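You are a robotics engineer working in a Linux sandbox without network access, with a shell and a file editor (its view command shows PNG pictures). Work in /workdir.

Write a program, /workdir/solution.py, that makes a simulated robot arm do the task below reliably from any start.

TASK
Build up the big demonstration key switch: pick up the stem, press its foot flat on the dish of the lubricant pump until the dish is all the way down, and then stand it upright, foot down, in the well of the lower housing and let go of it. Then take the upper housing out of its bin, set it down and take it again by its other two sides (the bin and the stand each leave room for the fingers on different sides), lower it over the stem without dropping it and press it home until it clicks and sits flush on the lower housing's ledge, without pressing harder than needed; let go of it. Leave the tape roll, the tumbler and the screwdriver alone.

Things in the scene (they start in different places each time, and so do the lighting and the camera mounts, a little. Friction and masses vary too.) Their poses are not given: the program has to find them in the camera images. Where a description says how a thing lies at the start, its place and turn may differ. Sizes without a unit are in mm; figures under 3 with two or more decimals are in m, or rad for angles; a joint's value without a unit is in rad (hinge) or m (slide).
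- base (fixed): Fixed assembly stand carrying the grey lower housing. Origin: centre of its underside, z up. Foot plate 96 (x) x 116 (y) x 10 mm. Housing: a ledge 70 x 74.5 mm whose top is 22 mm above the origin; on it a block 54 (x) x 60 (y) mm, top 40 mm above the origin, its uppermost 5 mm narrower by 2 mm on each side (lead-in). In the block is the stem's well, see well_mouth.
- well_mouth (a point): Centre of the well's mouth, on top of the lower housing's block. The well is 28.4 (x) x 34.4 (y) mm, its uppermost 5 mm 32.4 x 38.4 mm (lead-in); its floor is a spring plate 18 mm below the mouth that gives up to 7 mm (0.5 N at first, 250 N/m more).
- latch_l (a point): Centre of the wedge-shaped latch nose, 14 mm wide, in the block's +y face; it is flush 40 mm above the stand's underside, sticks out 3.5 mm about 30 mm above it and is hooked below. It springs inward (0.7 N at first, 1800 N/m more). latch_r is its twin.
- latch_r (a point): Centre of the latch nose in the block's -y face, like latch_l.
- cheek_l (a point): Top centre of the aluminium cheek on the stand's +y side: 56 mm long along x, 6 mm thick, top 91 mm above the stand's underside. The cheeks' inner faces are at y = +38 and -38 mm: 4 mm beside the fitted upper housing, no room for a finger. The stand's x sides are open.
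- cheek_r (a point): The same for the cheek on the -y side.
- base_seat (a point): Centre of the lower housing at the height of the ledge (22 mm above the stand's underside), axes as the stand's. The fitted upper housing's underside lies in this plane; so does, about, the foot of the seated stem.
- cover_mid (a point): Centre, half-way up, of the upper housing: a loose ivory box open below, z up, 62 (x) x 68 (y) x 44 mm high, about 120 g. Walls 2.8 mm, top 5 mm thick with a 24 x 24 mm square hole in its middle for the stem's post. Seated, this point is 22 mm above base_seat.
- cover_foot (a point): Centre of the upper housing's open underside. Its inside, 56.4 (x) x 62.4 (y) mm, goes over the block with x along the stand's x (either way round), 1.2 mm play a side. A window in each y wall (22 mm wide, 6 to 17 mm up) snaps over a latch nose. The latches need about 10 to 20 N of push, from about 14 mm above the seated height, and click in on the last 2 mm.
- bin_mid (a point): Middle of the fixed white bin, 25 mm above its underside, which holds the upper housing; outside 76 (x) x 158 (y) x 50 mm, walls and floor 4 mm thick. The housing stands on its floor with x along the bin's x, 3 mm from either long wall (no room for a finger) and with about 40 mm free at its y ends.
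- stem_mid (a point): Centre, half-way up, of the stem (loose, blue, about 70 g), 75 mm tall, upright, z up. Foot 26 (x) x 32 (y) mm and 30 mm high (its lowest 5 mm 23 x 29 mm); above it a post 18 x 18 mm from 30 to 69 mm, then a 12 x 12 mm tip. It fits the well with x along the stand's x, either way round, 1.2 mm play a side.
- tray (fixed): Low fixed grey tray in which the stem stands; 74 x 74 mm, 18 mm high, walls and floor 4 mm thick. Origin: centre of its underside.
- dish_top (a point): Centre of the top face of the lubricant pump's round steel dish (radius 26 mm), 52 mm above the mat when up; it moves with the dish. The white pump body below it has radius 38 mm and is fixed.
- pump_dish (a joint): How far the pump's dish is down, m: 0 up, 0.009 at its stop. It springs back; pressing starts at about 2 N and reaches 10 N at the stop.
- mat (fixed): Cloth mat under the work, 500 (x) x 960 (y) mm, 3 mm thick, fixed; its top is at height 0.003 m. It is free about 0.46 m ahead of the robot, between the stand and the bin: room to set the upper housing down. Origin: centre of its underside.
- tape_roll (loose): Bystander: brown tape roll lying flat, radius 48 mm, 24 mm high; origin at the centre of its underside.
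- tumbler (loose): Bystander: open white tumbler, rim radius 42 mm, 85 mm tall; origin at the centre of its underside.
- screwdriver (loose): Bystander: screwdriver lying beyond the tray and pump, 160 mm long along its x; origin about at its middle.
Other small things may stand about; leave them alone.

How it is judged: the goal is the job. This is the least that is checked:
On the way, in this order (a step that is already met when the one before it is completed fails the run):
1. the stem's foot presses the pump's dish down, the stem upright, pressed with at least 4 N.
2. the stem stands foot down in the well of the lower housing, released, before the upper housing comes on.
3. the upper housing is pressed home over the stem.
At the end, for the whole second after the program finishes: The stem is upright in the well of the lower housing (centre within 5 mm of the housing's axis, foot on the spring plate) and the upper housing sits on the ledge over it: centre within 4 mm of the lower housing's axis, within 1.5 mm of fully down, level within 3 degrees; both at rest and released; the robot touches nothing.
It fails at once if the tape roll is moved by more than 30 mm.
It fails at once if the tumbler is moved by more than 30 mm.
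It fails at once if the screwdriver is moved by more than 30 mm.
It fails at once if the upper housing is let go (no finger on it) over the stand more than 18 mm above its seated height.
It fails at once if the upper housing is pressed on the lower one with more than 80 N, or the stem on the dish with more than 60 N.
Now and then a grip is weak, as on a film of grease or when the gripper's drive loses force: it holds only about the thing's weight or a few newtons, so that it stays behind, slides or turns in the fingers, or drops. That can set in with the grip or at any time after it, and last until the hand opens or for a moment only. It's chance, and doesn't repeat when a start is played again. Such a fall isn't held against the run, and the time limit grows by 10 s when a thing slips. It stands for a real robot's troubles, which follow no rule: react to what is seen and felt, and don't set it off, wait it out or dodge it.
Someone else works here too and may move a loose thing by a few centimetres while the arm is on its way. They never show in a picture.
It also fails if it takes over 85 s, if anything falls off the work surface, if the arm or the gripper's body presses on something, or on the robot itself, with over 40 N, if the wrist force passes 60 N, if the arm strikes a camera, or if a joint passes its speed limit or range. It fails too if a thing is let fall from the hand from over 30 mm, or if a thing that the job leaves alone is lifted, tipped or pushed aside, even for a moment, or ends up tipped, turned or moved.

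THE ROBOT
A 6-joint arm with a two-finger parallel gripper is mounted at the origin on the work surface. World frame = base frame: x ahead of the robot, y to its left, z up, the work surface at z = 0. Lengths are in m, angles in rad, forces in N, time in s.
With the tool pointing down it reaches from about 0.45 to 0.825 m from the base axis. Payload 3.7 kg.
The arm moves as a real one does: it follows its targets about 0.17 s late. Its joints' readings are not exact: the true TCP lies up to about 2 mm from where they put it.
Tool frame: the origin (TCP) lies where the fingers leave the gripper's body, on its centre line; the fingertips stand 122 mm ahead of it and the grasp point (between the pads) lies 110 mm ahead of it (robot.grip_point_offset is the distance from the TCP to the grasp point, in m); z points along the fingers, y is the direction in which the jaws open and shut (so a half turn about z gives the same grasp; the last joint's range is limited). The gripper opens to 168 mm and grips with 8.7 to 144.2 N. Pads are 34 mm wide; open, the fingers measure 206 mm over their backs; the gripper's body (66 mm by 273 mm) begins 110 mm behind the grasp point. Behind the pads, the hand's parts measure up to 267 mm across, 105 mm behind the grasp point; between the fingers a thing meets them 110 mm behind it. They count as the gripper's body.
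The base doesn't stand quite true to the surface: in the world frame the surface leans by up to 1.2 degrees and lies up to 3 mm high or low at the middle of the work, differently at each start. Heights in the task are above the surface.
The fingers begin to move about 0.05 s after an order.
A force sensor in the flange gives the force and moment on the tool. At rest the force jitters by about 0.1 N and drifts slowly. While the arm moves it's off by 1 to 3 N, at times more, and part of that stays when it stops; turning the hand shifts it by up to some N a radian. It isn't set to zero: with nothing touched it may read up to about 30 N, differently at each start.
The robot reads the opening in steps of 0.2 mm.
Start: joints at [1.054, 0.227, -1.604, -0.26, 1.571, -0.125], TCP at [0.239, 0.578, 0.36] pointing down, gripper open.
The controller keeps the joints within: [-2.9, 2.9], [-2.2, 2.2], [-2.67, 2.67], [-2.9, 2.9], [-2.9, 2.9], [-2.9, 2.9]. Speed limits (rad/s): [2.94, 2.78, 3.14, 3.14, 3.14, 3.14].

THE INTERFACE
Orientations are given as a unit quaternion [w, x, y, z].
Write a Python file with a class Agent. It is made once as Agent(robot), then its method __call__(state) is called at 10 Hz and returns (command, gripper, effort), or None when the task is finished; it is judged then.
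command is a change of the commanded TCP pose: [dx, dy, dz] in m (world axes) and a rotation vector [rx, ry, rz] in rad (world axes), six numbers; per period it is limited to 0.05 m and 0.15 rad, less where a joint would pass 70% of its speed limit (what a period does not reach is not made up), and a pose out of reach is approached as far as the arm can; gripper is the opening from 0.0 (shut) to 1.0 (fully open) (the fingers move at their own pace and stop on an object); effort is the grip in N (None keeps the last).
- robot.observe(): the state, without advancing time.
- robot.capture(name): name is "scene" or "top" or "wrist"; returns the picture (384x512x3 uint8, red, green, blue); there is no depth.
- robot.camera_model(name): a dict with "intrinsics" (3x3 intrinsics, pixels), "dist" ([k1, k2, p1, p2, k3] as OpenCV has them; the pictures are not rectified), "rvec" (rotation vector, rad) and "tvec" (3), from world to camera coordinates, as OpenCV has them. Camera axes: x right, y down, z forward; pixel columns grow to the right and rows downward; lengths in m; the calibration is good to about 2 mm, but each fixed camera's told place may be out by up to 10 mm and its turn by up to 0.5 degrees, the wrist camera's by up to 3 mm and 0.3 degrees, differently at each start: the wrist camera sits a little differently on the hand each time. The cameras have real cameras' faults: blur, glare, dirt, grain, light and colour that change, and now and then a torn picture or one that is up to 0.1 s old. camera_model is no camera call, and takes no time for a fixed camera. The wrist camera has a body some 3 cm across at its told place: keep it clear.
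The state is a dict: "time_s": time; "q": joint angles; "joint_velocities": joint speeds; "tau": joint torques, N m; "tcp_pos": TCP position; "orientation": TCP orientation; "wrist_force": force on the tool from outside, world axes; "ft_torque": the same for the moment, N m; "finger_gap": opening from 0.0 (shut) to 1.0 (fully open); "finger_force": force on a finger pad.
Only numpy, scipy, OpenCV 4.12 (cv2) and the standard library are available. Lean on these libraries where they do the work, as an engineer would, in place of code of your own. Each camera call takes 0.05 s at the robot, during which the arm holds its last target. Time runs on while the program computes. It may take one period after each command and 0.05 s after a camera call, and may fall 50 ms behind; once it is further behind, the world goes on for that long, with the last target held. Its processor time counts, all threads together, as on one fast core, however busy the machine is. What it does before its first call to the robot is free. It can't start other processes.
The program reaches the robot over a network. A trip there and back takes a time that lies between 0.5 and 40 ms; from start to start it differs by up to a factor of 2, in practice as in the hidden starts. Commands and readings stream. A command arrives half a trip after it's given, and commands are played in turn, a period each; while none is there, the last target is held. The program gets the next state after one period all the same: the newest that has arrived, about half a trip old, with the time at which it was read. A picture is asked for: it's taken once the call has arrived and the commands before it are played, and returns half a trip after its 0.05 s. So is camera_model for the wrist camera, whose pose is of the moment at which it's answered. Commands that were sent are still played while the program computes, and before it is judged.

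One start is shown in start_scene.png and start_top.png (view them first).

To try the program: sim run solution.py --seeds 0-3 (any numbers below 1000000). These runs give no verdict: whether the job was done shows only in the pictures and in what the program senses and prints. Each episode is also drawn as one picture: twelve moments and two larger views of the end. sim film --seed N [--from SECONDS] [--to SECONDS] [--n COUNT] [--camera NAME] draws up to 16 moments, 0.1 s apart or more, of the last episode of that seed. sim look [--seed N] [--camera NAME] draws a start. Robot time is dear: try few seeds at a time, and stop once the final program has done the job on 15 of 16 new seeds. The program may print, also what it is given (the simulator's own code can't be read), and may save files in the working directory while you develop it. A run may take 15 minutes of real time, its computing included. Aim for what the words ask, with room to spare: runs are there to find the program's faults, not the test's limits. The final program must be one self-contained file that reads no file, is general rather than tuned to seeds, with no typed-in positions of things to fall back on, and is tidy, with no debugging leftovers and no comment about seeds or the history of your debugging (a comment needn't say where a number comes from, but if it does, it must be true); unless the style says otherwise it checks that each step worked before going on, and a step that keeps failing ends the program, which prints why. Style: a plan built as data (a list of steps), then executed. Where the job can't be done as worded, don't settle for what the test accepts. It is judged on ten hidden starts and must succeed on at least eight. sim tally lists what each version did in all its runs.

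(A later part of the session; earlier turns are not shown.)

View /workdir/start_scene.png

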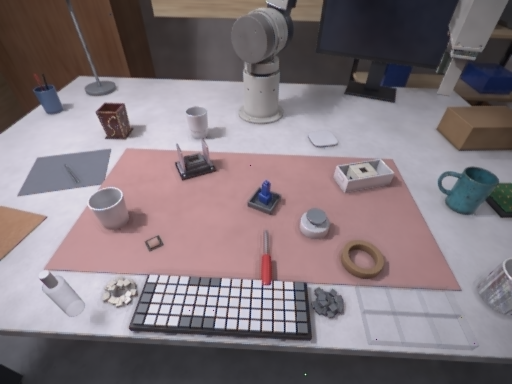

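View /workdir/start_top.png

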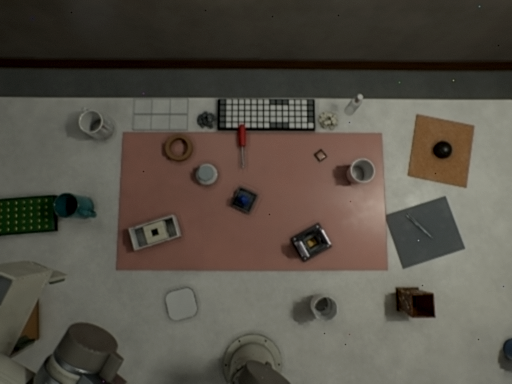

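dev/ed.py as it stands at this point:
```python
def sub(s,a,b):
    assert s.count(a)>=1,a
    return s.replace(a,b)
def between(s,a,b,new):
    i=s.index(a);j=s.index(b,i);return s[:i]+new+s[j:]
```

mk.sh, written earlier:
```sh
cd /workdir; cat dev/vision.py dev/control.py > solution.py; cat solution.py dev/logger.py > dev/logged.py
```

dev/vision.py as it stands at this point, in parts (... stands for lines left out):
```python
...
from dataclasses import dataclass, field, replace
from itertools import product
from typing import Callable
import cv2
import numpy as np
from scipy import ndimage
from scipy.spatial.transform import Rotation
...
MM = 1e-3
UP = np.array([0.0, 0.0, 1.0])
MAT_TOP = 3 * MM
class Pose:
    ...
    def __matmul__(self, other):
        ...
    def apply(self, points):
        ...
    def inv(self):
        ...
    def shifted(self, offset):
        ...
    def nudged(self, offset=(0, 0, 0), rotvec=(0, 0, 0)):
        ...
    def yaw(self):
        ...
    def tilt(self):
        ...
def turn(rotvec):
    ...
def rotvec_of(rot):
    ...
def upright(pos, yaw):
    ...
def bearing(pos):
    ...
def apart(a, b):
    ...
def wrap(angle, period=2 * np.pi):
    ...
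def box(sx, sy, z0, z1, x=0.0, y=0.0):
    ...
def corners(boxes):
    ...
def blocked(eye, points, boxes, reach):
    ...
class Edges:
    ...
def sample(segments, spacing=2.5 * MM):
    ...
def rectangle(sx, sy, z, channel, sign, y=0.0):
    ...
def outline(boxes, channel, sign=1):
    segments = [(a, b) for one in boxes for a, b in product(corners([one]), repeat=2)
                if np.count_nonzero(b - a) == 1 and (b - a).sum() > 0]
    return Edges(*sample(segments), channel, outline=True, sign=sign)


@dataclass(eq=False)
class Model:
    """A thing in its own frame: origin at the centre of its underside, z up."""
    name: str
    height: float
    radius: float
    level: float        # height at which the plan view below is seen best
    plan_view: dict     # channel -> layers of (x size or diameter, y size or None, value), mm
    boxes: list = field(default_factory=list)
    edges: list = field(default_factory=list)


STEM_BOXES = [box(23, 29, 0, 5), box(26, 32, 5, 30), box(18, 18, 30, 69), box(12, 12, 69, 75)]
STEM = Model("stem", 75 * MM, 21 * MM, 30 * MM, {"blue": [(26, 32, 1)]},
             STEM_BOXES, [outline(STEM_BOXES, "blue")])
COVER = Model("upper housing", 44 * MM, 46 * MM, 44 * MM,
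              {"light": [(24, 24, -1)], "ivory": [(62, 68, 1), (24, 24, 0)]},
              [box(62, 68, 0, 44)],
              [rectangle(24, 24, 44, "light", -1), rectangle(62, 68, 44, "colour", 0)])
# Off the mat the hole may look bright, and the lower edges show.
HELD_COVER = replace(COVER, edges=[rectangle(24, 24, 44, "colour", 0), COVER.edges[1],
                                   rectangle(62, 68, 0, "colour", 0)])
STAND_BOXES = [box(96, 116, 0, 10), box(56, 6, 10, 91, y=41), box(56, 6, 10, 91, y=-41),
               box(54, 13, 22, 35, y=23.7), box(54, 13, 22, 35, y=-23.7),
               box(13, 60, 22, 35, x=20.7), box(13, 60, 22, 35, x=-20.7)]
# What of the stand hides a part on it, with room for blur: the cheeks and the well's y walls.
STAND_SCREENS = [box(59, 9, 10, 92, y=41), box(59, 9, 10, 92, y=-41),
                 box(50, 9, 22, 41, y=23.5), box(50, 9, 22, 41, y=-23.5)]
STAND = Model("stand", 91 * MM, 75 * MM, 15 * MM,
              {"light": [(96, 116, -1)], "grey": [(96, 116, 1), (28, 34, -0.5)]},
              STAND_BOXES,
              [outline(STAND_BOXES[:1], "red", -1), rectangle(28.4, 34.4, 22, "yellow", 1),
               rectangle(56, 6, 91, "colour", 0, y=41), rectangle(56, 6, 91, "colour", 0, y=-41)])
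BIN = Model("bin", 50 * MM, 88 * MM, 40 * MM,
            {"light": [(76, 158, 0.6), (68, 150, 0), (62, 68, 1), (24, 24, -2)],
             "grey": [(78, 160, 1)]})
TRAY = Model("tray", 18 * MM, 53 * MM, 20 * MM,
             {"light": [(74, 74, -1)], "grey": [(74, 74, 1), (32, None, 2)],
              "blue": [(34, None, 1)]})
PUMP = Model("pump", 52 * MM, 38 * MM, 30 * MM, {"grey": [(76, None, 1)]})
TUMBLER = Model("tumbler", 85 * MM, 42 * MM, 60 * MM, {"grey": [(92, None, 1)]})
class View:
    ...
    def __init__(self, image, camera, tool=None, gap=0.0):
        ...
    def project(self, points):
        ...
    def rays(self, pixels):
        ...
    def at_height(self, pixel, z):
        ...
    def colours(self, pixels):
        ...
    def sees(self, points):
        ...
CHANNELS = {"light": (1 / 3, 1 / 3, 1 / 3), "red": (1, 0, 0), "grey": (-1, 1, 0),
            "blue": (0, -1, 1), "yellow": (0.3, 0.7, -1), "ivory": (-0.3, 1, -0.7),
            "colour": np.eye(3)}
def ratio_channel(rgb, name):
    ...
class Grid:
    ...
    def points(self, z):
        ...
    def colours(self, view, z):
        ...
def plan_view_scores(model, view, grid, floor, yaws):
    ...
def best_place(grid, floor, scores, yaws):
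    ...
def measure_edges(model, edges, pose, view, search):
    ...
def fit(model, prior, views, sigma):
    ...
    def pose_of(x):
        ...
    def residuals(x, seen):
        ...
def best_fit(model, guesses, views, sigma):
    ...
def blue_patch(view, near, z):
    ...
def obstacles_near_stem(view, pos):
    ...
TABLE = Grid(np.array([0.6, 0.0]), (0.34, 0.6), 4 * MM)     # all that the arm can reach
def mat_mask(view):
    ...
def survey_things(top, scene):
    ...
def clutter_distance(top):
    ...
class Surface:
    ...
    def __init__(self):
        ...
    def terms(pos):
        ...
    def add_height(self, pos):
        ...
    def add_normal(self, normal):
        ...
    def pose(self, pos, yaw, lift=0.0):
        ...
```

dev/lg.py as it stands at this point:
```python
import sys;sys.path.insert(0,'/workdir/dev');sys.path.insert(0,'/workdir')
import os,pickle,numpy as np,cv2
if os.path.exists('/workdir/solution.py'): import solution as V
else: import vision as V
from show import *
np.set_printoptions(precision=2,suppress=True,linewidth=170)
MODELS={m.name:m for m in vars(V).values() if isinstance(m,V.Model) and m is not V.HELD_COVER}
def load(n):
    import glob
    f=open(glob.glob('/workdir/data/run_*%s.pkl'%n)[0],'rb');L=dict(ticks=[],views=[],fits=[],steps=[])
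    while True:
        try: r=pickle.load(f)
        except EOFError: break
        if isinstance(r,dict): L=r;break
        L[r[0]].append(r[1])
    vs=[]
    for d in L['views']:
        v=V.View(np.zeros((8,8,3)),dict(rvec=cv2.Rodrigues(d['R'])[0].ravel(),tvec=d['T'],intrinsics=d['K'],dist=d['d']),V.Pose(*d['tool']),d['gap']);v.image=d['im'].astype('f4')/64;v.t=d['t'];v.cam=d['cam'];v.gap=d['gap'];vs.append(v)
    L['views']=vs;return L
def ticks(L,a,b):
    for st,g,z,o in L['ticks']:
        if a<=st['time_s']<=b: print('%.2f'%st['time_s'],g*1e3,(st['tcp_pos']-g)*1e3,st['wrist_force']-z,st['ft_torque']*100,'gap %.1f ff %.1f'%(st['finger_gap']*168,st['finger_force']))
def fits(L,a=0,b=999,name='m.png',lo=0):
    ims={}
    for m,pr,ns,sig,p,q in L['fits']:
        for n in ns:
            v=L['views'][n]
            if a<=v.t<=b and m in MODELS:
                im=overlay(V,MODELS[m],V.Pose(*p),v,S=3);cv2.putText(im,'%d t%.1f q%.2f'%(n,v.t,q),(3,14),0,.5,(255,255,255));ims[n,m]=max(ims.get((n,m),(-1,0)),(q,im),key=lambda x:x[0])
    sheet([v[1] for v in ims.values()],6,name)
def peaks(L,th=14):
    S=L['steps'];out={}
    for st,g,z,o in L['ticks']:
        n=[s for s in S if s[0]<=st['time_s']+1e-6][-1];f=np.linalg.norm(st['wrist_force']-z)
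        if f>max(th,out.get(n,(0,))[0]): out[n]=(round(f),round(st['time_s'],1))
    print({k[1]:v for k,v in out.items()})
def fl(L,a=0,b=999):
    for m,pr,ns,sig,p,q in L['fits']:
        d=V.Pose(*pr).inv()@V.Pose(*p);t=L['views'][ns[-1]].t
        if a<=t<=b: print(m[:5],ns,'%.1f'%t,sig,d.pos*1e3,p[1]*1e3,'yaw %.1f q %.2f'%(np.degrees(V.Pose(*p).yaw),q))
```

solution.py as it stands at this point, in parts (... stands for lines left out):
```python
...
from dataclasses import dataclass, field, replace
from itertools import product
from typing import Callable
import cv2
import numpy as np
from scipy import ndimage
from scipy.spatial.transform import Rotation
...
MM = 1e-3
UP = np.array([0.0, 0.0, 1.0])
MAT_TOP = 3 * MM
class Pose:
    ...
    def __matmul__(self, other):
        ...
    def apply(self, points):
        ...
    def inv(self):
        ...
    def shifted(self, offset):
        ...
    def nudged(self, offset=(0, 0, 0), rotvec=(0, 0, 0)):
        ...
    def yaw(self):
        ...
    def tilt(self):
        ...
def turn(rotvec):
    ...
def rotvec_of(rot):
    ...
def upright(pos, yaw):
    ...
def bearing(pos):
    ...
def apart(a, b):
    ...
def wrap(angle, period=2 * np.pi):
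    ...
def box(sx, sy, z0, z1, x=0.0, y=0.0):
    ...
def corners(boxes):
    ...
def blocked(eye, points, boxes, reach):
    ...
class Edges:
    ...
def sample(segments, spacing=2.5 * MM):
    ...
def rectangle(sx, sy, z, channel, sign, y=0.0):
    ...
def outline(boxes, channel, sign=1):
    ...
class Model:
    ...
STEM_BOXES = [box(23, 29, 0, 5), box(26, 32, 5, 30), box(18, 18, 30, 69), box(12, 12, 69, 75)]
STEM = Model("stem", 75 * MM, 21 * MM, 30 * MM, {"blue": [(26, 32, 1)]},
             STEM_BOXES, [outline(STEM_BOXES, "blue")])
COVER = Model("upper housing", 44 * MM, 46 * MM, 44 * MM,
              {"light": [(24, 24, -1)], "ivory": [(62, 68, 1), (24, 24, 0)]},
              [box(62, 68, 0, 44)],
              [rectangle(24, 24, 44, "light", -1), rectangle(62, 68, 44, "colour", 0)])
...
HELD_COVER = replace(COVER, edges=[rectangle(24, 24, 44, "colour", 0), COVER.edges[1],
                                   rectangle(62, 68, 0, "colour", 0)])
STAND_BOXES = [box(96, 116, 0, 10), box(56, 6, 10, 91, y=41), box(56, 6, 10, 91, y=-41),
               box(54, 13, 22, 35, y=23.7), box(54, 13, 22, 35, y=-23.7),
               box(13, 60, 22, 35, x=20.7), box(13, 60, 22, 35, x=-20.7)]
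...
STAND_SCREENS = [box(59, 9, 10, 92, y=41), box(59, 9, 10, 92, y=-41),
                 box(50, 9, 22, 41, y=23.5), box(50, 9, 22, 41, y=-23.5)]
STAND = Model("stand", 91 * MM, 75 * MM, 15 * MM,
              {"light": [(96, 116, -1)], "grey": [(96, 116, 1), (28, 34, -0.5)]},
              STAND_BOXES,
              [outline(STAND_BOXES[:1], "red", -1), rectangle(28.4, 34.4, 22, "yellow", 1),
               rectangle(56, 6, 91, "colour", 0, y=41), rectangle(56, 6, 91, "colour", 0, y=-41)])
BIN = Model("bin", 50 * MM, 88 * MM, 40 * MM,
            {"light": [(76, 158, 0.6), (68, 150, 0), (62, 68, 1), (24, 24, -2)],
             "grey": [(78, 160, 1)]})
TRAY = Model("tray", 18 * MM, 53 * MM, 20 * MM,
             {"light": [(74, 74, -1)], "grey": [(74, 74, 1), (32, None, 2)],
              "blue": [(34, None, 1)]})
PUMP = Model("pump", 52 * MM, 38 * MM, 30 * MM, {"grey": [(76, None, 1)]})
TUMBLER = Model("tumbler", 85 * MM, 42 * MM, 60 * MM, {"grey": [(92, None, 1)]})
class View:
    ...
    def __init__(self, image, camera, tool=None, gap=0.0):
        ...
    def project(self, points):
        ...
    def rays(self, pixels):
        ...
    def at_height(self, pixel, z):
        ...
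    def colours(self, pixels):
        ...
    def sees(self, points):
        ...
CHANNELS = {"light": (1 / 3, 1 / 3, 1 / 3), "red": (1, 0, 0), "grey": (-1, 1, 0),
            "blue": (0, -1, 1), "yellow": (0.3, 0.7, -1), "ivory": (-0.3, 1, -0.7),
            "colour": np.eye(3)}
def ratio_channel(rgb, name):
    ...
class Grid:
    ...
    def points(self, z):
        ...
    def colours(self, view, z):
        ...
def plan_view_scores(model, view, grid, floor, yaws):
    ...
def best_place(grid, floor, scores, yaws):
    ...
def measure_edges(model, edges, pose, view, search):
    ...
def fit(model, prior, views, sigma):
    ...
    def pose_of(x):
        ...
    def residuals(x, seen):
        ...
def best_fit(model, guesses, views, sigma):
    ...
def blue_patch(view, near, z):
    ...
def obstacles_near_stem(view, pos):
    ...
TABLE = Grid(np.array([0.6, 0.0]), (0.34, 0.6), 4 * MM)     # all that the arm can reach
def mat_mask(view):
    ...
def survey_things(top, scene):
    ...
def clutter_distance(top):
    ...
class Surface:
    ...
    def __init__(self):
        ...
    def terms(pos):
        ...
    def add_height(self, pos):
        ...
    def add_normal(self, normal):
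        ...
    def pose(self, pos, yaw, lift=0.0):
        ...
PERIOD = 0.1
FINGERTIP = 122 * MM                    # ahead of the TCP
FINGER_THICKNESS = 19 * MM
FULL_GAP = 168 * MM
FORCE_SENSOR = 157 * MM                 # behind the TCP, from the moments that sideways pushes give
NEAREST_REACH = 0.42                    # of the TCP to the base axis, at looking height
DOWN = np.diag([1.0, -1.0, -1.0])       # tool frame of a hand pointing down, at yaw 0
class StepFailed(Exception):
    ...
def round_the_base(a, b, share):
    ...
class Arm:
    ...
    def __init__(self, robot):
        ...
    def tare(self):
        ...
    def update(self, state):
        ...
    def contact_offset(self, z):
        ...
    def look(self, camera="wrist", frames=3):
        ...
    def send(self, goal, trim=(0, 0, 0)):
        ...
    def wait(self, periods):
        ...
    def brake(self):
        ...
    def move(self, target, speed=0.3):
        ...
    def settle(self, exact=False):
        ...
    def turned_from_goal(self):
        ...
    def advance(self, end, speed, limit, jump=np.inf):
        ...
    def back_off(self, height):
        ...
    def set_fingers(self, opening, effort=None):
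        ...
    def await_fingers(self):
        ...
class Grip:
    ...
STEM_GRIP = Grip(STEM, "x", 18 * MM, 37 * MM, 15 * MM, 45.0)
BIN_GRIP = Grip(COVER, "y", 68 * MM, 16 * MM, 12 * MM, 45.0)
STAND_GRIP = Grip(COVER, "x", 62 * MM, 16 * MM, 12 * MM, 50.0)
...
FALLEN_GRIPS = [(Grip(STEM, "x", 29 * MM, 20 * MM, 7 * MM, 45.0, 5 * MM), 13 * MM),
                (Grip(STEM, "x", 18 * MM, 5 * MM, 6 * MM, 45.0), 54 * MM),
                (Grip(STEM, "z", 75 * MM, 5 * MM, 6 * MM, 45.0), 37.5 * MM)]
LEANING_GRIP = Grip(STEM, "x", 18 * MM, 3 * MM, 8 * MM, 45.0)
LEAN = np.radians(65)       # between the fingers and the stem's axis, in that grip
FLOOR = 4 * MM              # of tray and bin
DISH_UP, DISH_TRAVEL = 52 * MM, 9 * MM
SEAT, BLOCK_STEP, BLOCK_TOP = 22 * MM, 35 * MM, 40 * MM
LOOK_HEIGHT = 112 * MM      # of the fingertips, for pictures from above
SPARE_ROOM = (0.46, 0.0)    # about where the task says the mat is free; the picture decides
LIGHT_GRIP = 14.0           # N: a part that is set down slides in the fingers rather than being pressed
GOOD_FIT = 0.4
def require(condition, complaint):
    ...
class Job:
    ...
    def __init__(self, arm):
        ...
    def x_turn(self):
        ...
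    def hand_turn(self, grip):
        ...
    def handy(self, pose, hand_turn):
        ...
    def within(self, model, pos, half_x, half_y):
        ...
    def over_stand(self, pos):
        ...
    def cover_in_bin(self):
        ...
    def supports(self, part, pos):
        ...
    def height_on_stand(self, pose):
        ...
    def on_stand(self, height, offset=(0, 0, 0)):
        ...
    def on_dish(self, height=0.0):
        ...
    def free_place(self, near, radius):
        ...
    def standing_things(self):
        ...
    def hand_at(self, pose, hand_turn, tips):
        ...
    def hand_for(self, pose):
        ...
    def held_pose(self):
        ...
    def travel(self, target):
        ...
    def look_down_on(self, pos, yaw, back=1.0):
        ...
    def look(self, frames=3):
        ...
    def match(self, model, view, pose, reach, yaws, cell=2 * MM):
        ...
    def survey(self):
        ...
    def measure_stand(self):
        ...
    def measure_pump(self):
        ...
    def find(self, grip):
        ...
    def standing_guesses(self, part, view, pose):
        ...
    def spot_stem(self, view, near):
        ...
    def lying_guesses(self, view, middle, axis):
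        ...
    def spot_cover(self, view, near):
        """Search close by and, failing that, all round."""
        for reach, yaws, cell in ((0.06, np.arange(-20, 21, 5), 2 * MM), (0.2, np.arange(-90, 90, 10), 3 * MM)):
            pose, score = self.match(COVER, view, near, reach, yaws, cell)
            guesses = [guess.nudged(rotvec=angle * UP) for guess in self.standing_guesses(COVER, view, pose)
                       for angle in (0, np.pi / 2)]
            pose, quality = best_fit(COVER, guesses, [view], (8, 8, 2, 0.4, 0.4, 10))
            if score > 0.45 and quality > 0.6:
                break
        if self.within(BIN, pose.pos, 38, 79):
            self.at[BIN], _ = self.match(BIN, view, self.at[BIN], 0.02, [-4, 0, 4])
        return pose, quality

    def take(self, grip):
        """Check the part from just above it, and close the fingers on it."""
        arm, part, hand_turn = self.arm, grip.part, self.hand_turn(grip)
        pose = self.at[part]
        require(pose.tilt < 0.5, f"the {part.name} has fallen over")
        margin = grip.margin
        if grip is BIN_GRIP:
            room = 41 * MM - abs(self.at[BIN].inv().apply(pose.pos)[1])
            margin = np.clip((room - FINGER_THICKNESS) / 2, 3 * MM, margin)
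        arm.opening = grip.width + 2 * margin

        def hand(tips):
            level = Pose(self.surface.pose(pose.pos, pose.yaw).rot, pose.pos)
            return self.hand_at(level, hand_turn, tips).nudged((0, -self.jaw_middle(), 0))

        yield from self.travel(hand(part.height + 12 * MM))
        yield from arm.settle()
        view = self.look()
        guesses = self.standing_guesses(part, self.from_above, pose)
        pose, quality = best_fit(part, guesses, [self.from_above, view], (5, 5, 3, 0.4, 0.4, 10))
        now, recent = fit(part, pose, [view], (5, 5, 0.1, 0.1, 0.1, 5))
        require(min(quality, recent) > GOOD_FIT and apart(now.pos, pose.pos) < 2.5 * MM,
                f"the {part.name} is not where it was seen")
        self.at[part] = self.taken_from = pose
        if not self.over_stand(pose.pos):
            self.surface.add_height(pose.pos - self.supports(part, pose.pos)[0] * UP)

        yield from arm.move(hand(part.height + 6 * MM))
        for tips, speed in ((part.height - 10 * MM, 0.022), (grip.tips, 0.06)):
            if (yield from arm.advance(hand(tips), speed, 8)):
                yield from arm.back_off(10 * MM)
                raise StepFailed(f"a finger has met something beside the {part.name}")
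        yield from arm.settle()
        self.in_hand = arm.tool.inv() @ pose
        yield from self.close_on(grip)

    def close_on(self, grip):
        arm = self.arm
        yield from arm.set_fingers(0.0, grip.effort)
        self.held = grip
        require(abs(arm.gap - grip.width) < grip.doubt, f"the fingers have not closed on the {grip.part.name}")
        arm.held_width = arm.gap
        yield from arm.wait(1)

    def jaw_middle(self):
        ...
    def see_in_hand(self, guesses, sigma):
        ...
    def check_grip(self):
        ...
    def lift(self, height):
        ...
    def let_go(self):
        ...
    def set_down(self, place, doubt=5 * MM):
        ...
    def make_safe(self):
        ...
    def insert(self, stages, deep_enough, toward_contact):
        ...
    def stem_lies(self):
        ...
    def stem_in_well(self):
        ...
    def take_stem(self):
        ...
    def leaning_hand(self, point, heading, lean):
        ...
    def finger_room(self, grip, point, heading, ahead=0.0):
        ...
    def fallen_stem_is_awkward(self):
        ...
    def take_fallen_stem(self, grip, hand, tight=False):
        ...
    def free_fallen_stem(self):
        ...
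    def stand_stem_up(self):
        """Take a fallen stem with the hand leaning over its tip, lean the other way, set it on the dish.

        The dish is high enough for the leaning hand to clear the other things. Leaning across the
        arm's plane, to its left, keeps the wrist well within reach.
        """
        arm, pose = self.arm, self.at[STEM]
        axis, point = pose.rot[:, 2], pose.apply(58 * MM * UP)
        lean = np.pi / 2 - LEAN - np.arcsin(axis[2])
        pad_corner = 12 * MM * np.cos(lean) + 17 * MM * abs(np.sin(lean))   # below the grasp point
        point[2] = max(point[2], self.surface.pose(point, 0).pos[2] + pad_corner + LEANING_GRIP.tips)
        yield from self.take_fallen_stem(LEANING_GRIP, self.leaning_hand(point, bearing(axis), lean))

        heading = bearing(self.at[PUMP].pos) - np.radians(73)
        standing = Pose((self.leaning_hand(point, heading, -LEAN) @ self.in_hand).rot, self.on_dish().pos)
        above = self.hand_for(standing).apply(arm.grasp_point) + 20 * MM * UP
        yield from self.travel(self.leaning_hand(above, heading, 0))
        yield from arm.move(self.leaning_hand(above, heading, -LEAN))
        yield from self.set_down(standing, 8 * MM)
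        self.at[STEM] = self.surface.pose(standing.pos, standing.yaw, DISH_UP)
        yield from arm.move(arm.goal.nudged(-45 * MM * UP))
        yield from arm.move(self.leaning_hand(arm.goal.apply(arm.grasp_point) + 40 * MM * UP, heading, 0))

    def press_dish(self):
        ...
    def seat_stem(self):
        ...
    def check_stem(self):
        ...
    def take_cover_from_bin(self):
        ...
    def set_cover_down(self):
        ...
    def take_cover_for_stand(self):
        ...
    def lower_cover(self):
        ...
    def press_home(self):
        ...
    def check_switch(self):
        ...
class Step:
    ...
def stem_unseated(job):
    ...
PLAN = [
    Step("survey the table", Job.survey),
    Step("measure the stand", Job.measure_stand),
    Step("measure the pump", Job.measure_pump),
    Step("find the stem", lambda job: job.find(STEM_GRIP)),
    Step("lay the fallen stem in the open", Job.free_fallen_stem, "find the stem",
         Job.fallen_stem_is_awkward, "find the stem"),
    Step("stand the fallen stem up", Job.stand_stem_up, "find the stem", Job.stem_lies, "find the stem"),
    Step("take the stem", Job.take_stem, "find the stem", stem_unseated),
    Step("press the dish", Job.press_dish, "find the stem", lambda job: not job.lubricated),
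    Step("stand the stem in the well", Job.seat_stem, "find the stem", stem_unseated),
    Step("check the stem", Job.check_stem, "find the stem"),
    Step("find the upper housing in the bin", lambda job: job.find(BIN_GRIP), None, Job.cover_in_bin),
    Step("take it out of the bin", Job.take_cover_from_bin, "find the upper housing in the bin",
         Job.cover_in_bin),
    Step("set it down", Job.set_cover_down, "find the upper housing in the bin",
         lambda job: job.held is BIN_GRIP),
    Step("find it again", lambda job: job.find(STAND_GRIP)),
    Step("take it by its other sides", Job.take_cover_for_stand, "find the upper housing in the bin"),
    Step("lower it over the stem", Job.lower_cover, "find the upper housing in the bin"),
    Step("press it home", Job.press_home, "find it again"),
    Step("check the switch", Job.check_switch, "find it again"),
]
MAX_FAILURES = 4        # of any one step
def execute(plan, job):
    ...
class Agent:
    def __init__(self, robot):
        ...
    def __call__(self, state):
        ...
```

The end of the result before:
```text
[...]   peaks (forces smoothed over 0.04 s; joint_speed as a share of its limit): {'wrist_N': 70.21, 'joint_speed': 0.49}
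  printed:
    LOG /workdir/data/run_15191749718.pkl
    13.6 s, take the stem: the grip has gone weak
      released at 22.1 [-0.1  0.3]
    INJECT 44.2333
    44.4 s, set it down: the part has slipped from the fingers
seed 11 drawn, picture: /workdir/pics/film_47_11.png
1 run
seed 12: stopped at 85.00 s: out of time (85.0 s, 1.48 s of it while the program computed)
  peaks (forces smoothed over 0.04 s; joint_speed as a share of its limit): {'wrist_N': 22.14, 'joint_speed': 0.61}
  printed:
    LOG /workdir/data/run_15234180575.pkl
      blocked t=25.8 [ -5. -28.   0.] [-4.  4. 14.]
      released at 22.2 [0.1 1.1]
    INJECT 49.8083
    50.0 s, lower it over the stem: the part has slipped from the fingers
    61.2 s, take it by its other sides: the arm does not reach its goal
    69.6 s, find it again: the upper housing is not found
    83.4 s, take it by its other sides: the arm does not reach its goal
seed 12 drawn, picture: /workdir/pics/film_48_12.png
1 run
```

```bash
cd /workdir; python3 -c "
import sys;sys.path.insert(0,'dev')
from lg import *
L=load('196990');print([(round(t,1),n) for t,n in L['steps']]);peaks(L);ticks(L,30.5,32.2)
L=load('749718');print([(round(t,1),n) for t,n in L['steps']]);fl(L,44);ticks(L,53.5,55);fits(L,44)
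L=load('180575');print([(round(t,1),n) for t,n in L['steps']]);fl(L,50,62);fits(L,50,name='m2.png')
L=load('213184');v=L['views'][-1];cv2.imwrite('m3.png',cv2.resize(np.clip(v.image*1.7,0,255)[...,::-1].astype('u1'),None,fx=2,fy=2))
"; sim film --seed 10 --from 14 --to 62 --n 16
```

View /workdir/pics/film_47_11.png

View /workdir/pics/film_48_12.png

View /workdir/m3.png

```text
[(0.0, 'survey the table'), (0.5, 'measure the stand'), (4.4, 'measure the pump'), (6.1, 'find the stem'), (9.3, 'take the stem'), (14.0, 'press the dish'), (15.2, 'find the stem'), (18.1, 'lay the fallen stem in the open'), (26.0, 'find the stem'), (27.7, 'stand the fallen stem up'), (32.5, 'find the stem'), (34.6, 'stand the fallen stem up'), (49.9, 'find the stem'), (52.3, 'take the stem'), (57.1, 'press the dish'), (62.6, 'stand the stem in the well'), (69.8, 'check the stem'), (71.0, 'find the upper housing in the bin'), (73.7, 'take it out of the bin'), (77.8, 'set it down'), (82.3, 'find it again')]
{'press the dish': (18, 62.1), 'set it down': (17, 81.9)}
30.52 [552.22 120.25 127.78] [-0.58  0.16  2.53] [ 0.14  0.44 -0.98] [ 41.83 -16.31  63.43] gap 34.0 ff 0.0
30.62 [552.22 120.25 127.08] [-0.27  0.24  2.61] [ 0.29  0.34 -0.23] [ 39.58 -18.85  63.73] gap 34.0 ff 0.0
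30.73 [552.22 120.25 126.38] [-0.03  0.29  3.07] [-0.39  0.07  0.59] [ 38.84 -20.25  63.06] gap 34.0 ff 0.0
30.82 [552.22 120.25 125.68] [-0.02  0.3   2.98] [-0.26 -0.02  0.47] [ 39.47 -18.77  63.17] gap 34.0 ff 0.0
30.93 [552.22 120.25 124.98] [-0.07  0.19  2.69] [-0.18  0.28  0.27] [ 39.31 -18.38  64.31] gap 34.0 ff 0.0
31.02 [552.22 120.25 124.88] [-0.06 -0.01  1.92] [0.11 0.12 0.49] [ 38.61 -19.47  63.94] gap 34.0 ff 0.0
31.12 [552.22 120.25 124.88] [-0.02 -0.17  1.17] [0.16 1.03 0.22] [ 37.74 -20.24  64.47] gap 34.0 ff 0.0
31.23 [552.22 120.25 124.88] [-0.04 -0.26  0.57] [0.12 0.34 0.03] [ 39.11 -18.92  63.95] gap 34.0 ff 0.0
31.32 [552.22 120.25 124.88] [-0.03 -0.29  0.37] [-0.09  0.04 -0.01] [ 39.07 -18.28  64.29] gap 34.0 ff 0.0
31.43 [552.22 120.25 124.88] [ 0.01 -0.28  0.41] [ 0.05  0.26 -0.03] [ 38.87 -18.77  64.57] gap 33.4 ff 0.0
31.52 [552.22 120.25 124.88] [ 0.11 -0.26  0.5 ] [-0.12  0.18 -0.07] [ 43.34 -21.44  65.23] gap 22.0 ff 0.0
31.62 [552.22 120.25 124.88] [ 0.18 -0.25  0.56] [-0.22  0.23 -0.26] [ 40.9  -16.5   61.99] gap 17.8 ff 45.0
31.73 [552.22 120.25 124.88] [ 0.18 -0.24  0.56] [-0.28  0.43 -0.34] [ 41.01 -14.31  61.76] gap 17.8 ff 45.0
31.82 [552.22 120.25 127.88] [ 0.18 -0.24 -2.44] [-0.38  0.35 -0.39] [ 42.33 -17.78  64.17] gap 17.9 ff 7.9
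31.93 [552.22 120.25 127.88] [ 0.21 -0.24 -2.41] [-0.34  0.28 -0.22] [ 40.22 -14.47  62.62] gap 17.9 ff 7.5
32.02 [552.22 120.25 127.88] [ 0.09 -0.27 -2.18] [ 0.54  0.19 -1.41] [ 42.95 -18.01  65.48] gap 17.9 ff 7.5
32.12 [552.22 120.25 127.88] [ 0.12 -0.26 -0.64] [-0.34  0.28 -0.75] [ 41.43 -14.49  63.4 ] gap 17.9 ff 7.5
[(0.0, 'survey the table'), (0.5, 'measure the stand'), (4.1, 'measure the pump'), (6.5, 'find the stem'), (8.9, 'take the stem'), (16.9, 'find the stem'), (18.5, 'take the stem'), (23.2, 'press the dish'), (27.9, 'stand the stem in the well'), (35.7, 'check the stem'), (36.8, 'find the upper housing in the bin'), (39.4, 'take it out of the bin'), (43.7, 'set it down'), (45.2, 'find it again'), (51.7, 'take it by its other sides')]
upper [17] 47.5 (8, 8, 2, 0.4, 0.4, 10) [ 0.1   0.49 -0.54] [522.7  -82.66  -2.29] yaw -34.2 q 0.41
upper [17] 47.5 (8, 8, 2, 0.4, 0.4, 10) [-1.6  -0.06 -1.75] [521.67 -84.47  -3.49] yaw 47.5 q 0.71
upper [18] 49.2 (8, 8, 2, 0.4, 0.4, 10) [ 1.57 -4.26 -1.04] [521.73 -86.56  -2.77] yaw 43.7 q 0.56
upper [18] 49.2 (8, 8, 2, 0.4, 0.4, 10) [-1.85 -5.15  0.11] [522.74 -82.36  -1.64] yaw 134.1 q 0.72
upper [19] 51.7 (8, 8, 2, 0.4, 0.4, 10) [ 0.64  3.17 -0.24] [521.46 -84.62  -1.99] yaw -45.0 q 0.62
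upper [19] 51.7 (8, 8, 2, 0.4, 0.4, 10) [-0.61  1.54 -1.23] [517.24 -85.69  -3.  ] yaw 44.8 q 0.57
upper [19, 20] 53.1 (5, 5, 3, 0.4, 0.4, 10) [-1.91  2.6  -1.4 ] [521.65 -81.18  -3.16] yaw -45.7 q 0.56
upper [20] 53.1 (5, 5, 0.1, 0.1, 0.1, 5) [0.28 1.14 0.  ] [522.66 -80.59  -3.16] yaw -46.2 q 0.50
53.54 [519.55 -79.46 162.22] [-0.07 -0.09  7.08] [-0.72  0.19 -0.88] [-5.9   3.91 15.42] gap 86.1 ff 0.0
53.64 [519.57 -79.47 160.02] [-0.31  0.67  6.65] [ 0.54  0.88 -0.1 ] [-7.75  2.97 15.32] gap 86.1 ff 0.0
53.74 [519.59 -79.48 157.82] [-0.24  0.86  7.05] [ 0.15 -0.13 -0.16] [-8.49  2.96 16.13] gap 86.1 ff 0.0
53.84 [519.6  -79.5  155.62] [-0.17  0.85  7.28] [-0.23  0.77  0.09] [-9.27  2.6  15.93] gap 86.1 ff 0.0
53.94 [519.62 -79.51 153.42] [-0.16  0.85  7.24] [ 0.04  0.5  -0.15] [-8.61  2.93 15.45] gap 86.1 ff 0.0
54.04 [519.63 -79.51 152.82] [-0.14  0.85  5.55] [-0.01  0.34 -0.09] [-9.55  2.29 16.1 ] gap 86.1 ff 0.0
54.14 [519.67 -79.54 146.82] [-0.16  0.87  9.32] [ 0.4  -0.35  0.02] [-9.02  1.57 15.05] gap 86.1 ff 0.0
54.24 [519.72 -79.57 140.82] [-0.27  0.78 13.47] [-0.16  0.34 -0.23] [-7.93  6.2  15.27] gap 86.1 ff 0.0
54.34 [519.76 -79.61 134.82] [ 0.26  0.33 17.59] [0.13 0.55 1.25] [-10.48   1.02  15.64] gap 86.1 ff 0.0
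54.44 [519.76 -79.61 134.82] [ 0.28  0.02 12.4 ] [-0.19  1.03  0.35] [-9.24  1.88 15.64] gap 86.1 ff 0.0
54.54 [519.76 -79.61 134.82] [-0.24 -0.06  5.51] [ 0.12 -0.06 -0.46] [-9.93  1.14 15.02] gap 86.1 ff 0.0
[(0.0, 'survey the table'), (0.5, 'measure the stand'), (5.7, 'measure the pump'), (7.8, 'find the stem'), (10.5, 'take the stem'), (15.1, 'press the dish'), (19.5, 'stand the stem in the well'), (29.0, 'check the stem'), (30.2, 'find the upper housing in the bin'), (33.1, 'take it out of the bin'), (37.4, 'set it down'), (42.0, 'find it again'), (44.7, 'take it by its other sides'), (48.2, 'lower it over the stem'), (50.8, 'find it again'), (58.4, 'take it by its other sides'), (61.2, 'find it again'), (69.6, 'find it again'), (81.1, 'take it by its other sides'), (83.4, 'find it again')]
upper [17] 52.1 (8, 8, 2, 0.4, 0.4, 10) [-2.64 -0.34  0.08] [ 441.22 -208.82    6.08] yaw 17.3 q 0.19
upper [17] 52.1 (8, 8, 2, 0.4, 0.4, 10) [-1.67  2.42 -0.26] [ 441.89 -209.99    5.75] yaw 114.1 q 0.22
upper [17] 52.1 (8, 8, 2, 0.4, 0.4, 10) [-3.9  -1.46 -0.4 ] [ 346.83 -138.52    4.64] yaw 4.1 q 0.43
upper [17] 52.1 (8, 8, 2, 0.4, 0.4, 10) [ 4.25 -0.92 -0.08] [ 350.6  -132.07    4.96] yaw 94.4 q 0.50
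upper [18] 54.6 (8, 8, 2, 0.4, 0.4, 10) [ 4.54  1.97 -0.17] [ 358.72 -123.54    4.87] yaw 84.7 q 0.31
upper [18] 54.6 (8, 8, 2, 0.4, 0.4, 10) [ 0.41 -0.62 -0.34] [ 360.24 -127.48    4.74] yaw 177.2 q 0.36
upper [18] 54.6 (8, 8, 2, 0.4, 0.4, 10) [0. 0. 0.] [494.57 -12.36   5.41] yaw 14.4 q 0.00
upper [18] 54.6 (8, 8, 2, 0.4, 0.4, 10) [0. 0. 0.] [494.57 -12.36   5.41] yaw 104.4 q 0.00
upper [19] 57.0 (8, 8, 2, 0.4, 0.4, 10) [0. 0. 0.] [510.58  41.67   5.26] yaw 24.4 q 0.00
upper [19] 57.0 (8, 8, 2, 0.4, 0.4, 10) [0. 0. 0.] [510.58  41.67   5.26] yaw 114.4 q 0.00
upper [19] 57.0 (8, 8, 2, 0.4, 0.4, 10) [ 0.4   1.93 -1.81] [ 344.6  -124.6     3.14] yaw 4.8 q 0.65
upper [19] 57.0 (8, 8, 2, 0.4, 0.4, 10) [-0.28  2.17 -1.04] [ 342.2  -126.99    3.91] yaw 94.2 q 0.29
upper [20] 58.4 (8, 8, 2, 0.4, 0.4, 10) [-1.12  4.65  0.87] [ 347.48 -122.06    5.83] yaw 4.5 q 0.58
upper [20] 58.4 (8, 8, 2, 0.4, 0.4, 10) [ 1.28 -1.43  0.25] [ 350.31 -125.21    5.24] yaw 94.5 q 0.72
upper [20] 58.4 (8, 8, 2, 0.4, 0.4, 10) [-2.55  3.75 -1.18] [ 345.15 -124.08    3.78] yaw 4.9 q 0.55
upper [20] 58.4 (8, 8, 2, 0.4, 0.4, 10) [ 2.17 -2.49  0.22] [ 350.29 -125.22    5.22] yaw 94.5 q 0.70
picture: /workdir/pics/part_1_10.png
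```

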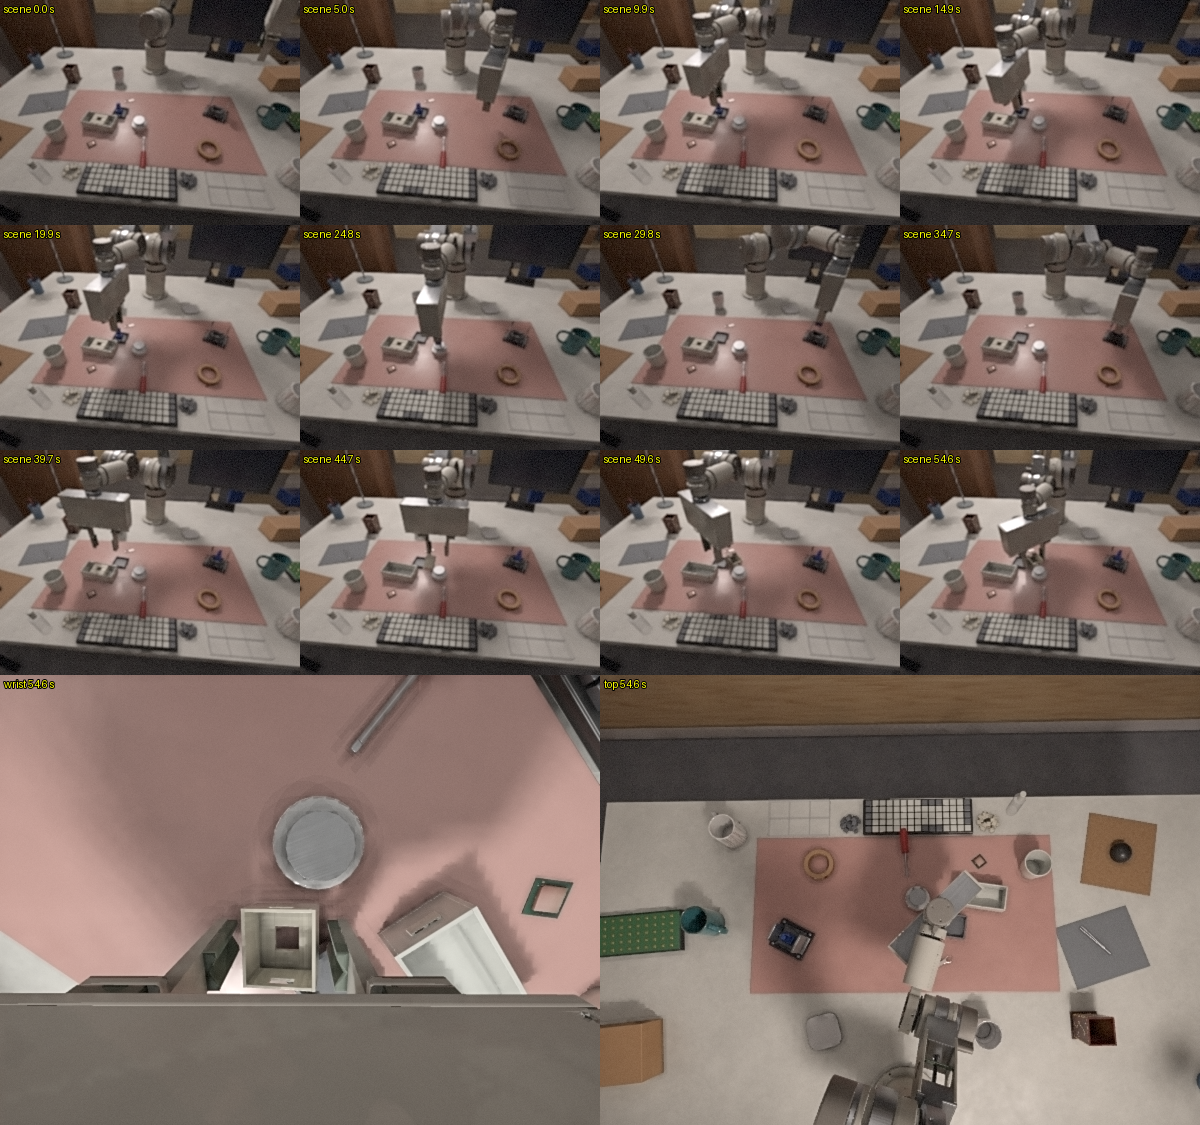

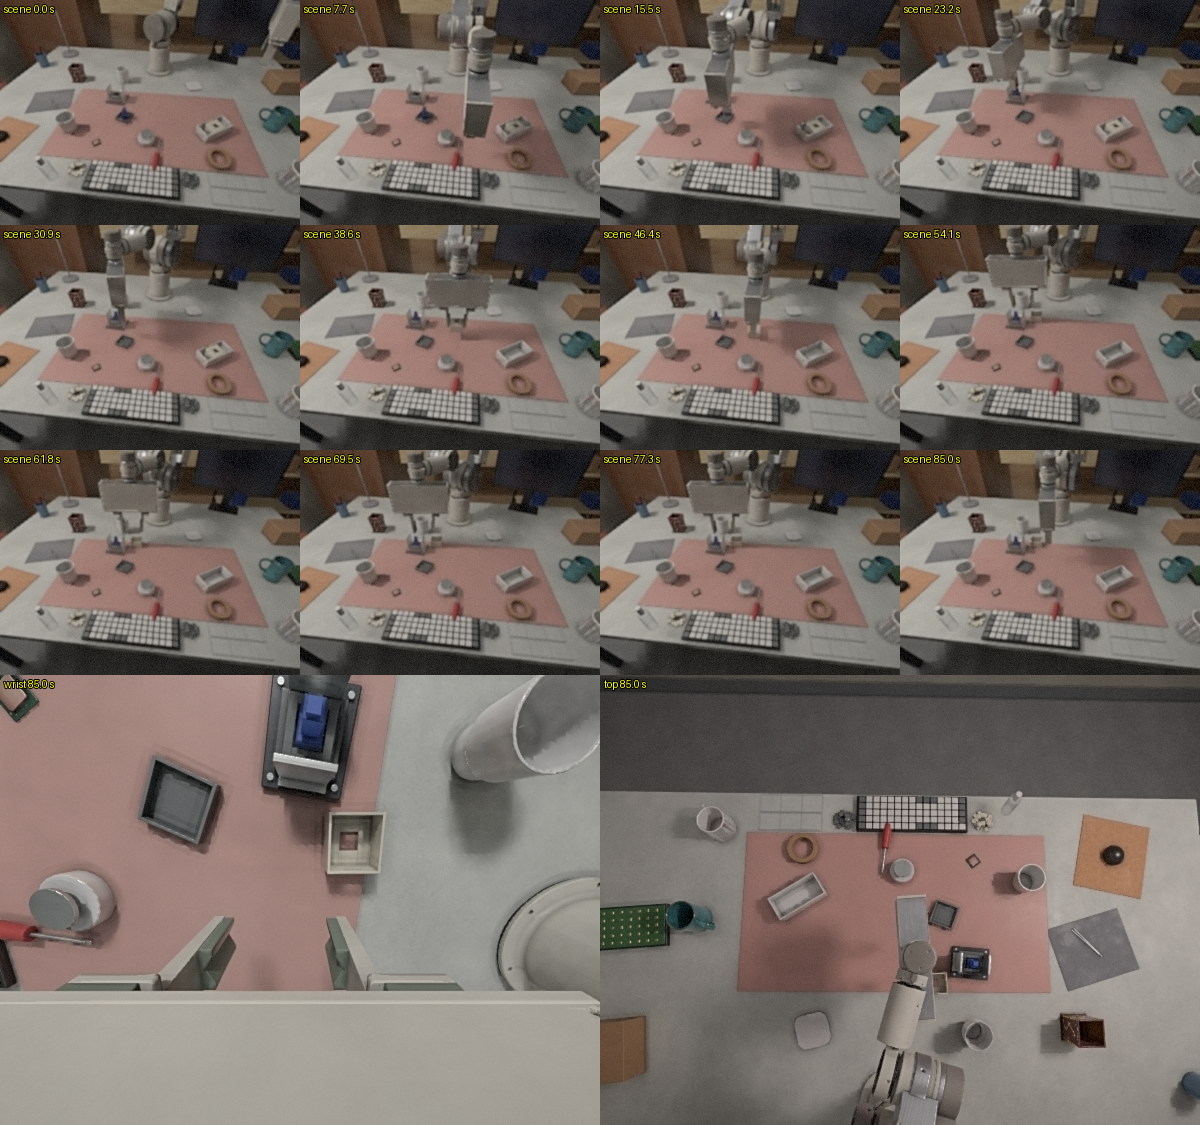

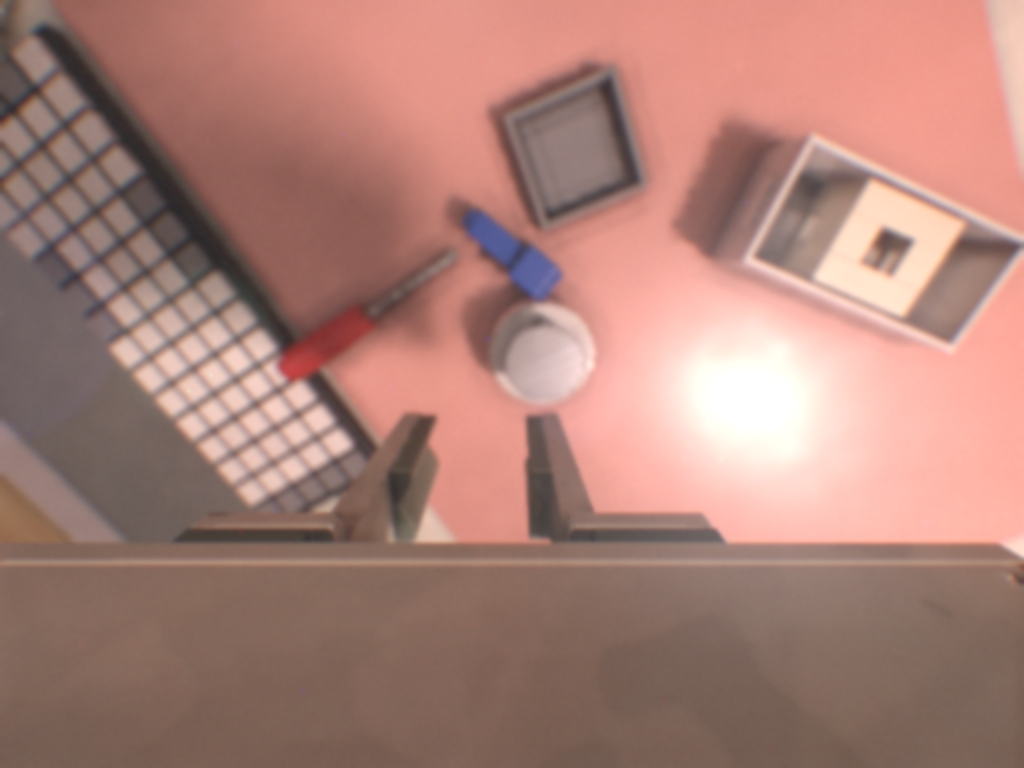

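```bash
cd /workdir; python3 - <<'E'
import sys;sys.path.insert(0,'dev')
from ed import *
s=open('dev/vision.py').read()
s=sub(s,'''STAND_BOXES = [box(96''','''UPTURNED_COVER = replace(COVER, boxes=[], edges=[rectangle(24, 24, 5, "colour", 0), COVER.edges[1],
                                                 rectangle(56.4, 62.4, 44, "light", -1)])
STAND_BOXES = [box(96''')
open('dev/vision.py','w').write(s)
s=open('dev/control.py').read()
s=sub(s,'''        yield from arm.move(self.leaning_hand(arm.goal.apply(arm.grasp_point) + 40 * MM * UP, heading, 0))
''','''        yield from arm.move(arm.goal.shifted(25 * MM * UP))
''')
s=sub(s,'''        if self.within(BIN, pose.pos, 38, 79):
''','''        self.at[COVER] = pose
        _, upturned = best_fit(UPTURNED_COVER, [pose, pose.nudged(rotvec=np.pi / 2 * UP)], [view],
                               (3, 3, 2, 0.4, 0.4, 5))
        require(upturned < quality + 0.05, "the upper housing lies upside down")
        if self.cover_in_bin():
''')
s=sub(s,'''        for tips, speed in ((part.height - 10 * MM, 0.022), (grip.tips, 0.06)):
            if (yield from arm.advance(hand(tips), speed, 8)):
''','''        depth, crowded = self.finger_depth(grip, hand(grip.tips))
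        for tips, speed in ((part.height - 8 * MM, 0.022), (depth, 0.06)):
            if (yield from arm.advance(hand(tips), 0.01 if crowded else speed, 6)):
''')
s=sub(s,'''    def close_on(''','''    def finger_depth(self, grip, hand):
        """Height on the part for the fingertips, and whether a finger may meet a fixed thing beside it."""
        reach = self.arm.opening / 2 + FINGER_THICKNESS
        tips = hand.apply([(x, y, FINGERTIP) for x in (-0.017, 0.017) for y in (-reach, reach)])
        part = self.at[grip.part].pos
        beside = [model for model, half in ((TRAY, (37, 37)), (PUMP, (38, 38)), (BIN, (38, 79)), (STAND, (48, 58)))
                  if not self.within(model, part, *half) and tips[0, 2] < self.at[model].pos[2] + model.height + 5 * MM
                  and any(self.within(model, tip, half[0] + 8, half[1] + 8) for tip in tips)]
        return max(grip.tips, 23 * MM * (TRAY in beside)), bool(set(beside) - {TRAY})

    def close_on(''')
open('dev/control.py','w').write(s)
E
sed -i 's/and m is not V.HELD_COVER/and m not in (V.HELD_COVER,V.UPTURNED_COVER)/' dev/lg.py
sh dev/mk.sh; python3 -c "
import sys;sys.path.insert(0,'dev')
from lg import *
for n in ('749718','180575','093047','214104','205745','266195','981968'):
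  L=load(n);out=[]
  for vi,v in enumerate(L['views']):
    fs=[f for f in L['fits'] if f[2]==[vi] and f[0][0]=='u' and f[3][0]==8]
    if fs:
      f=max(fs,key=lambda f:f[-1]);p=V.Pose(*f[4]);u=V.best_fit(V.UPTURNED_COVER,[p,p.nudged(rotvec=np.pi/2*V.UP)],[v],(3,3,2,.4,.4,5))[1]
      out.append('%d: %.2f/%.2f'%(vi,f[-1],u))
  print(n,out)
"; sim run dev/logged.py --seeds 20-27 | grep -v drawn | sed 's/forces smoothed.*limit)//; s/survey th.*check the/.../'
```

```text
749718 ['15: 0.88/0.48', '17: 0.71/0.57', '18: 0.72/0.55', '19: 0.62/0.69']
180575 ['12: 0.75/0.49', '15: 1.00/0.60', '17: 0.50/0.45', '18: 0.36/0.25', '19: 0.65/0.78', '20: 0.72/0.81', '21: 0.34/0.20', '22: 0.76/0.60', '23: 0.66/0.81', '24: 0.35/0.20', '25: 0.58/0.50', '26: 0.70/0.85', '27: 0.34/0.17', '28: 0.58/0.54']
093047 ['12: 0.94/0.55', '15: 0.93/0.56']
214104 ['12: 0.74/0.48', '15: 1.00/0.60']
205745 ['18: 0.81/0.46', '21: 1.00/0.60']
266195 ['12: 0.82/0.46', '14: 0.77/0.45', '17: 0.87/0.52']
981968 ['23: 0.97/0.46', '26: 1.00/0.60', '31: 0.85/0.51', '33: 0.86/0.51', '35: 0.83/0.49']
seed 20: ran (67.89 s, 0.87 s of it while the program computed)
  peaks (: {'wrist_N': 19.71, 'joint_speed': 0.49}
  printed:
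    LOG /workdir/data/run_15345548293.pkl
    15.0 s, take the stem: the grip has gone weak
      released at 21.8 [-0.4 -0.3]
      released at 22.3 [ 0.7 -0.8]
    ... 65.3
    bias [ 0.1  0.3 -0.2 -0.1] final z 20.9
    66.6 s: the switch is assembled
seed 21: ran (57.6 s, 0.57 s of it while the program computed)
  peaks (: {'wrist_N': 16.14, 'joint_speed': 0.49}
  printed:
    LOG /workdir/data/run_15345664603.pkl
      released at 21.9 [ 0.3 -0.1]
      released at 23.4 [1.5 0.5]
    ... 55.0
    bias [ 0.7  0.5 -0.1  0.5] final z 23.1
    56.3 s: the switch is assembled
seed 22: ran (62.16 s, 0.72 s of it while the program computed)
  peaks (: {'wrist_N': 19.1, 'joint_speed': 0.49}
  printed:
    LOG /workdir/data/run_15345607042.pkl
      released at 21.9 [0.2 0.1]
      released at 23.3 [ 0.6 -0.6]
    ... 59.5
    bias [0.5 0.7 0.5 0.2] final z 21.7
    60.8 s: the switch is assembled
seed 23: ran (58.5 s, 0.8 s of it while the program computed)
  peaks (: {'wrist_N': 19.54, 'joint_speed': 0.5}
  printed:
    LOG /workdir/data/run_15345632751.pkl
      released at 21.5 [ 0.3 -0.3]
      released at 23.5 [0.8 0.8]
    ... 55.9
    bias [0.4 1.2 0.3 0.3] final z 23.5
    57.2 s: the switch is assembled
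seed 24: ran (80.41 s, 0.88 s of it while the program computed)
  peaks (: {'wrist_N': 16.72, 'joint_speed': 0.5}
  printed:
    LOG /workdir/data/run_15395526431.pkl
    18.8 s, press the dish: the dish has not been felt to go down to its stop
    27.7 s, take the stem: the grip has gone weak
      released at 21.8 [-0.  -0.1]
      released at 22.4 [ 1.1 -0.3]
    ... 77.8
    bias [-2.5 -2.4 -2.2 -2.4 -2.4] final z 21.9
    79.1 s: the switch is assembled
seed 25: ran (86.2 s, 1.12 s of it while the program computed)
  peaks (: {'wrist_N': 21.54, 'joint_speed': 0.56}
  printed:
    LOG /workdir/data/run_15396019359.pkl
    14.6 s, take the stem: the grip has gone weak
      released at 21.8 [0.3 0. ]
    42.8 s, take it out of the bin: the grip has gone weak
    60.0 s, lower it over the stem: the grip has gone weak
      released at 24.4 [0.5 0.9]
    77.5 s, check the switch: the upper housing does not sit on the ledge
      released at 25.6 [0.5 0.6]
    ... 83.6
    bias [-1.5 -2.  -2.  -1.7] final z 23.1
    84.9 s: the switch is assembled
seed 26: ran (65.28 s, 0.79 s of it while the program computed)
  peaks (: {'wrist_N': 19.21, 'joint_speed': 0.49}
  printed:
    LOG /workdir/data/run_15399063635.pkl
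    13.1 s, take the stem: the grip has gone weak
      released at 21.8 [0.  0.3]
      released at 23.4 [ 0.8 -0.1]
    ... 62.7
    bias [-0.9 -0.7 -0.9 -1. ] final z 23.8
    64.0 s: the switch is assembled
seed 27: ran (60.95 s, 0.73 s of it while the program computed)
  peaks (: {'wrist_N': 20.61, 'joint_speed': 0.49}
  printed:
    LOG /workdir/data/run_15408002916.pkl
      released at 21.7 [0.  0.2]
      released at 22.5 [ 0.6 -0.2]
    ... 58.3
    bias [1.9 2.1 1.6 1.8] final z 21.9
    59.6 s: the switch is assembled
8 run
```

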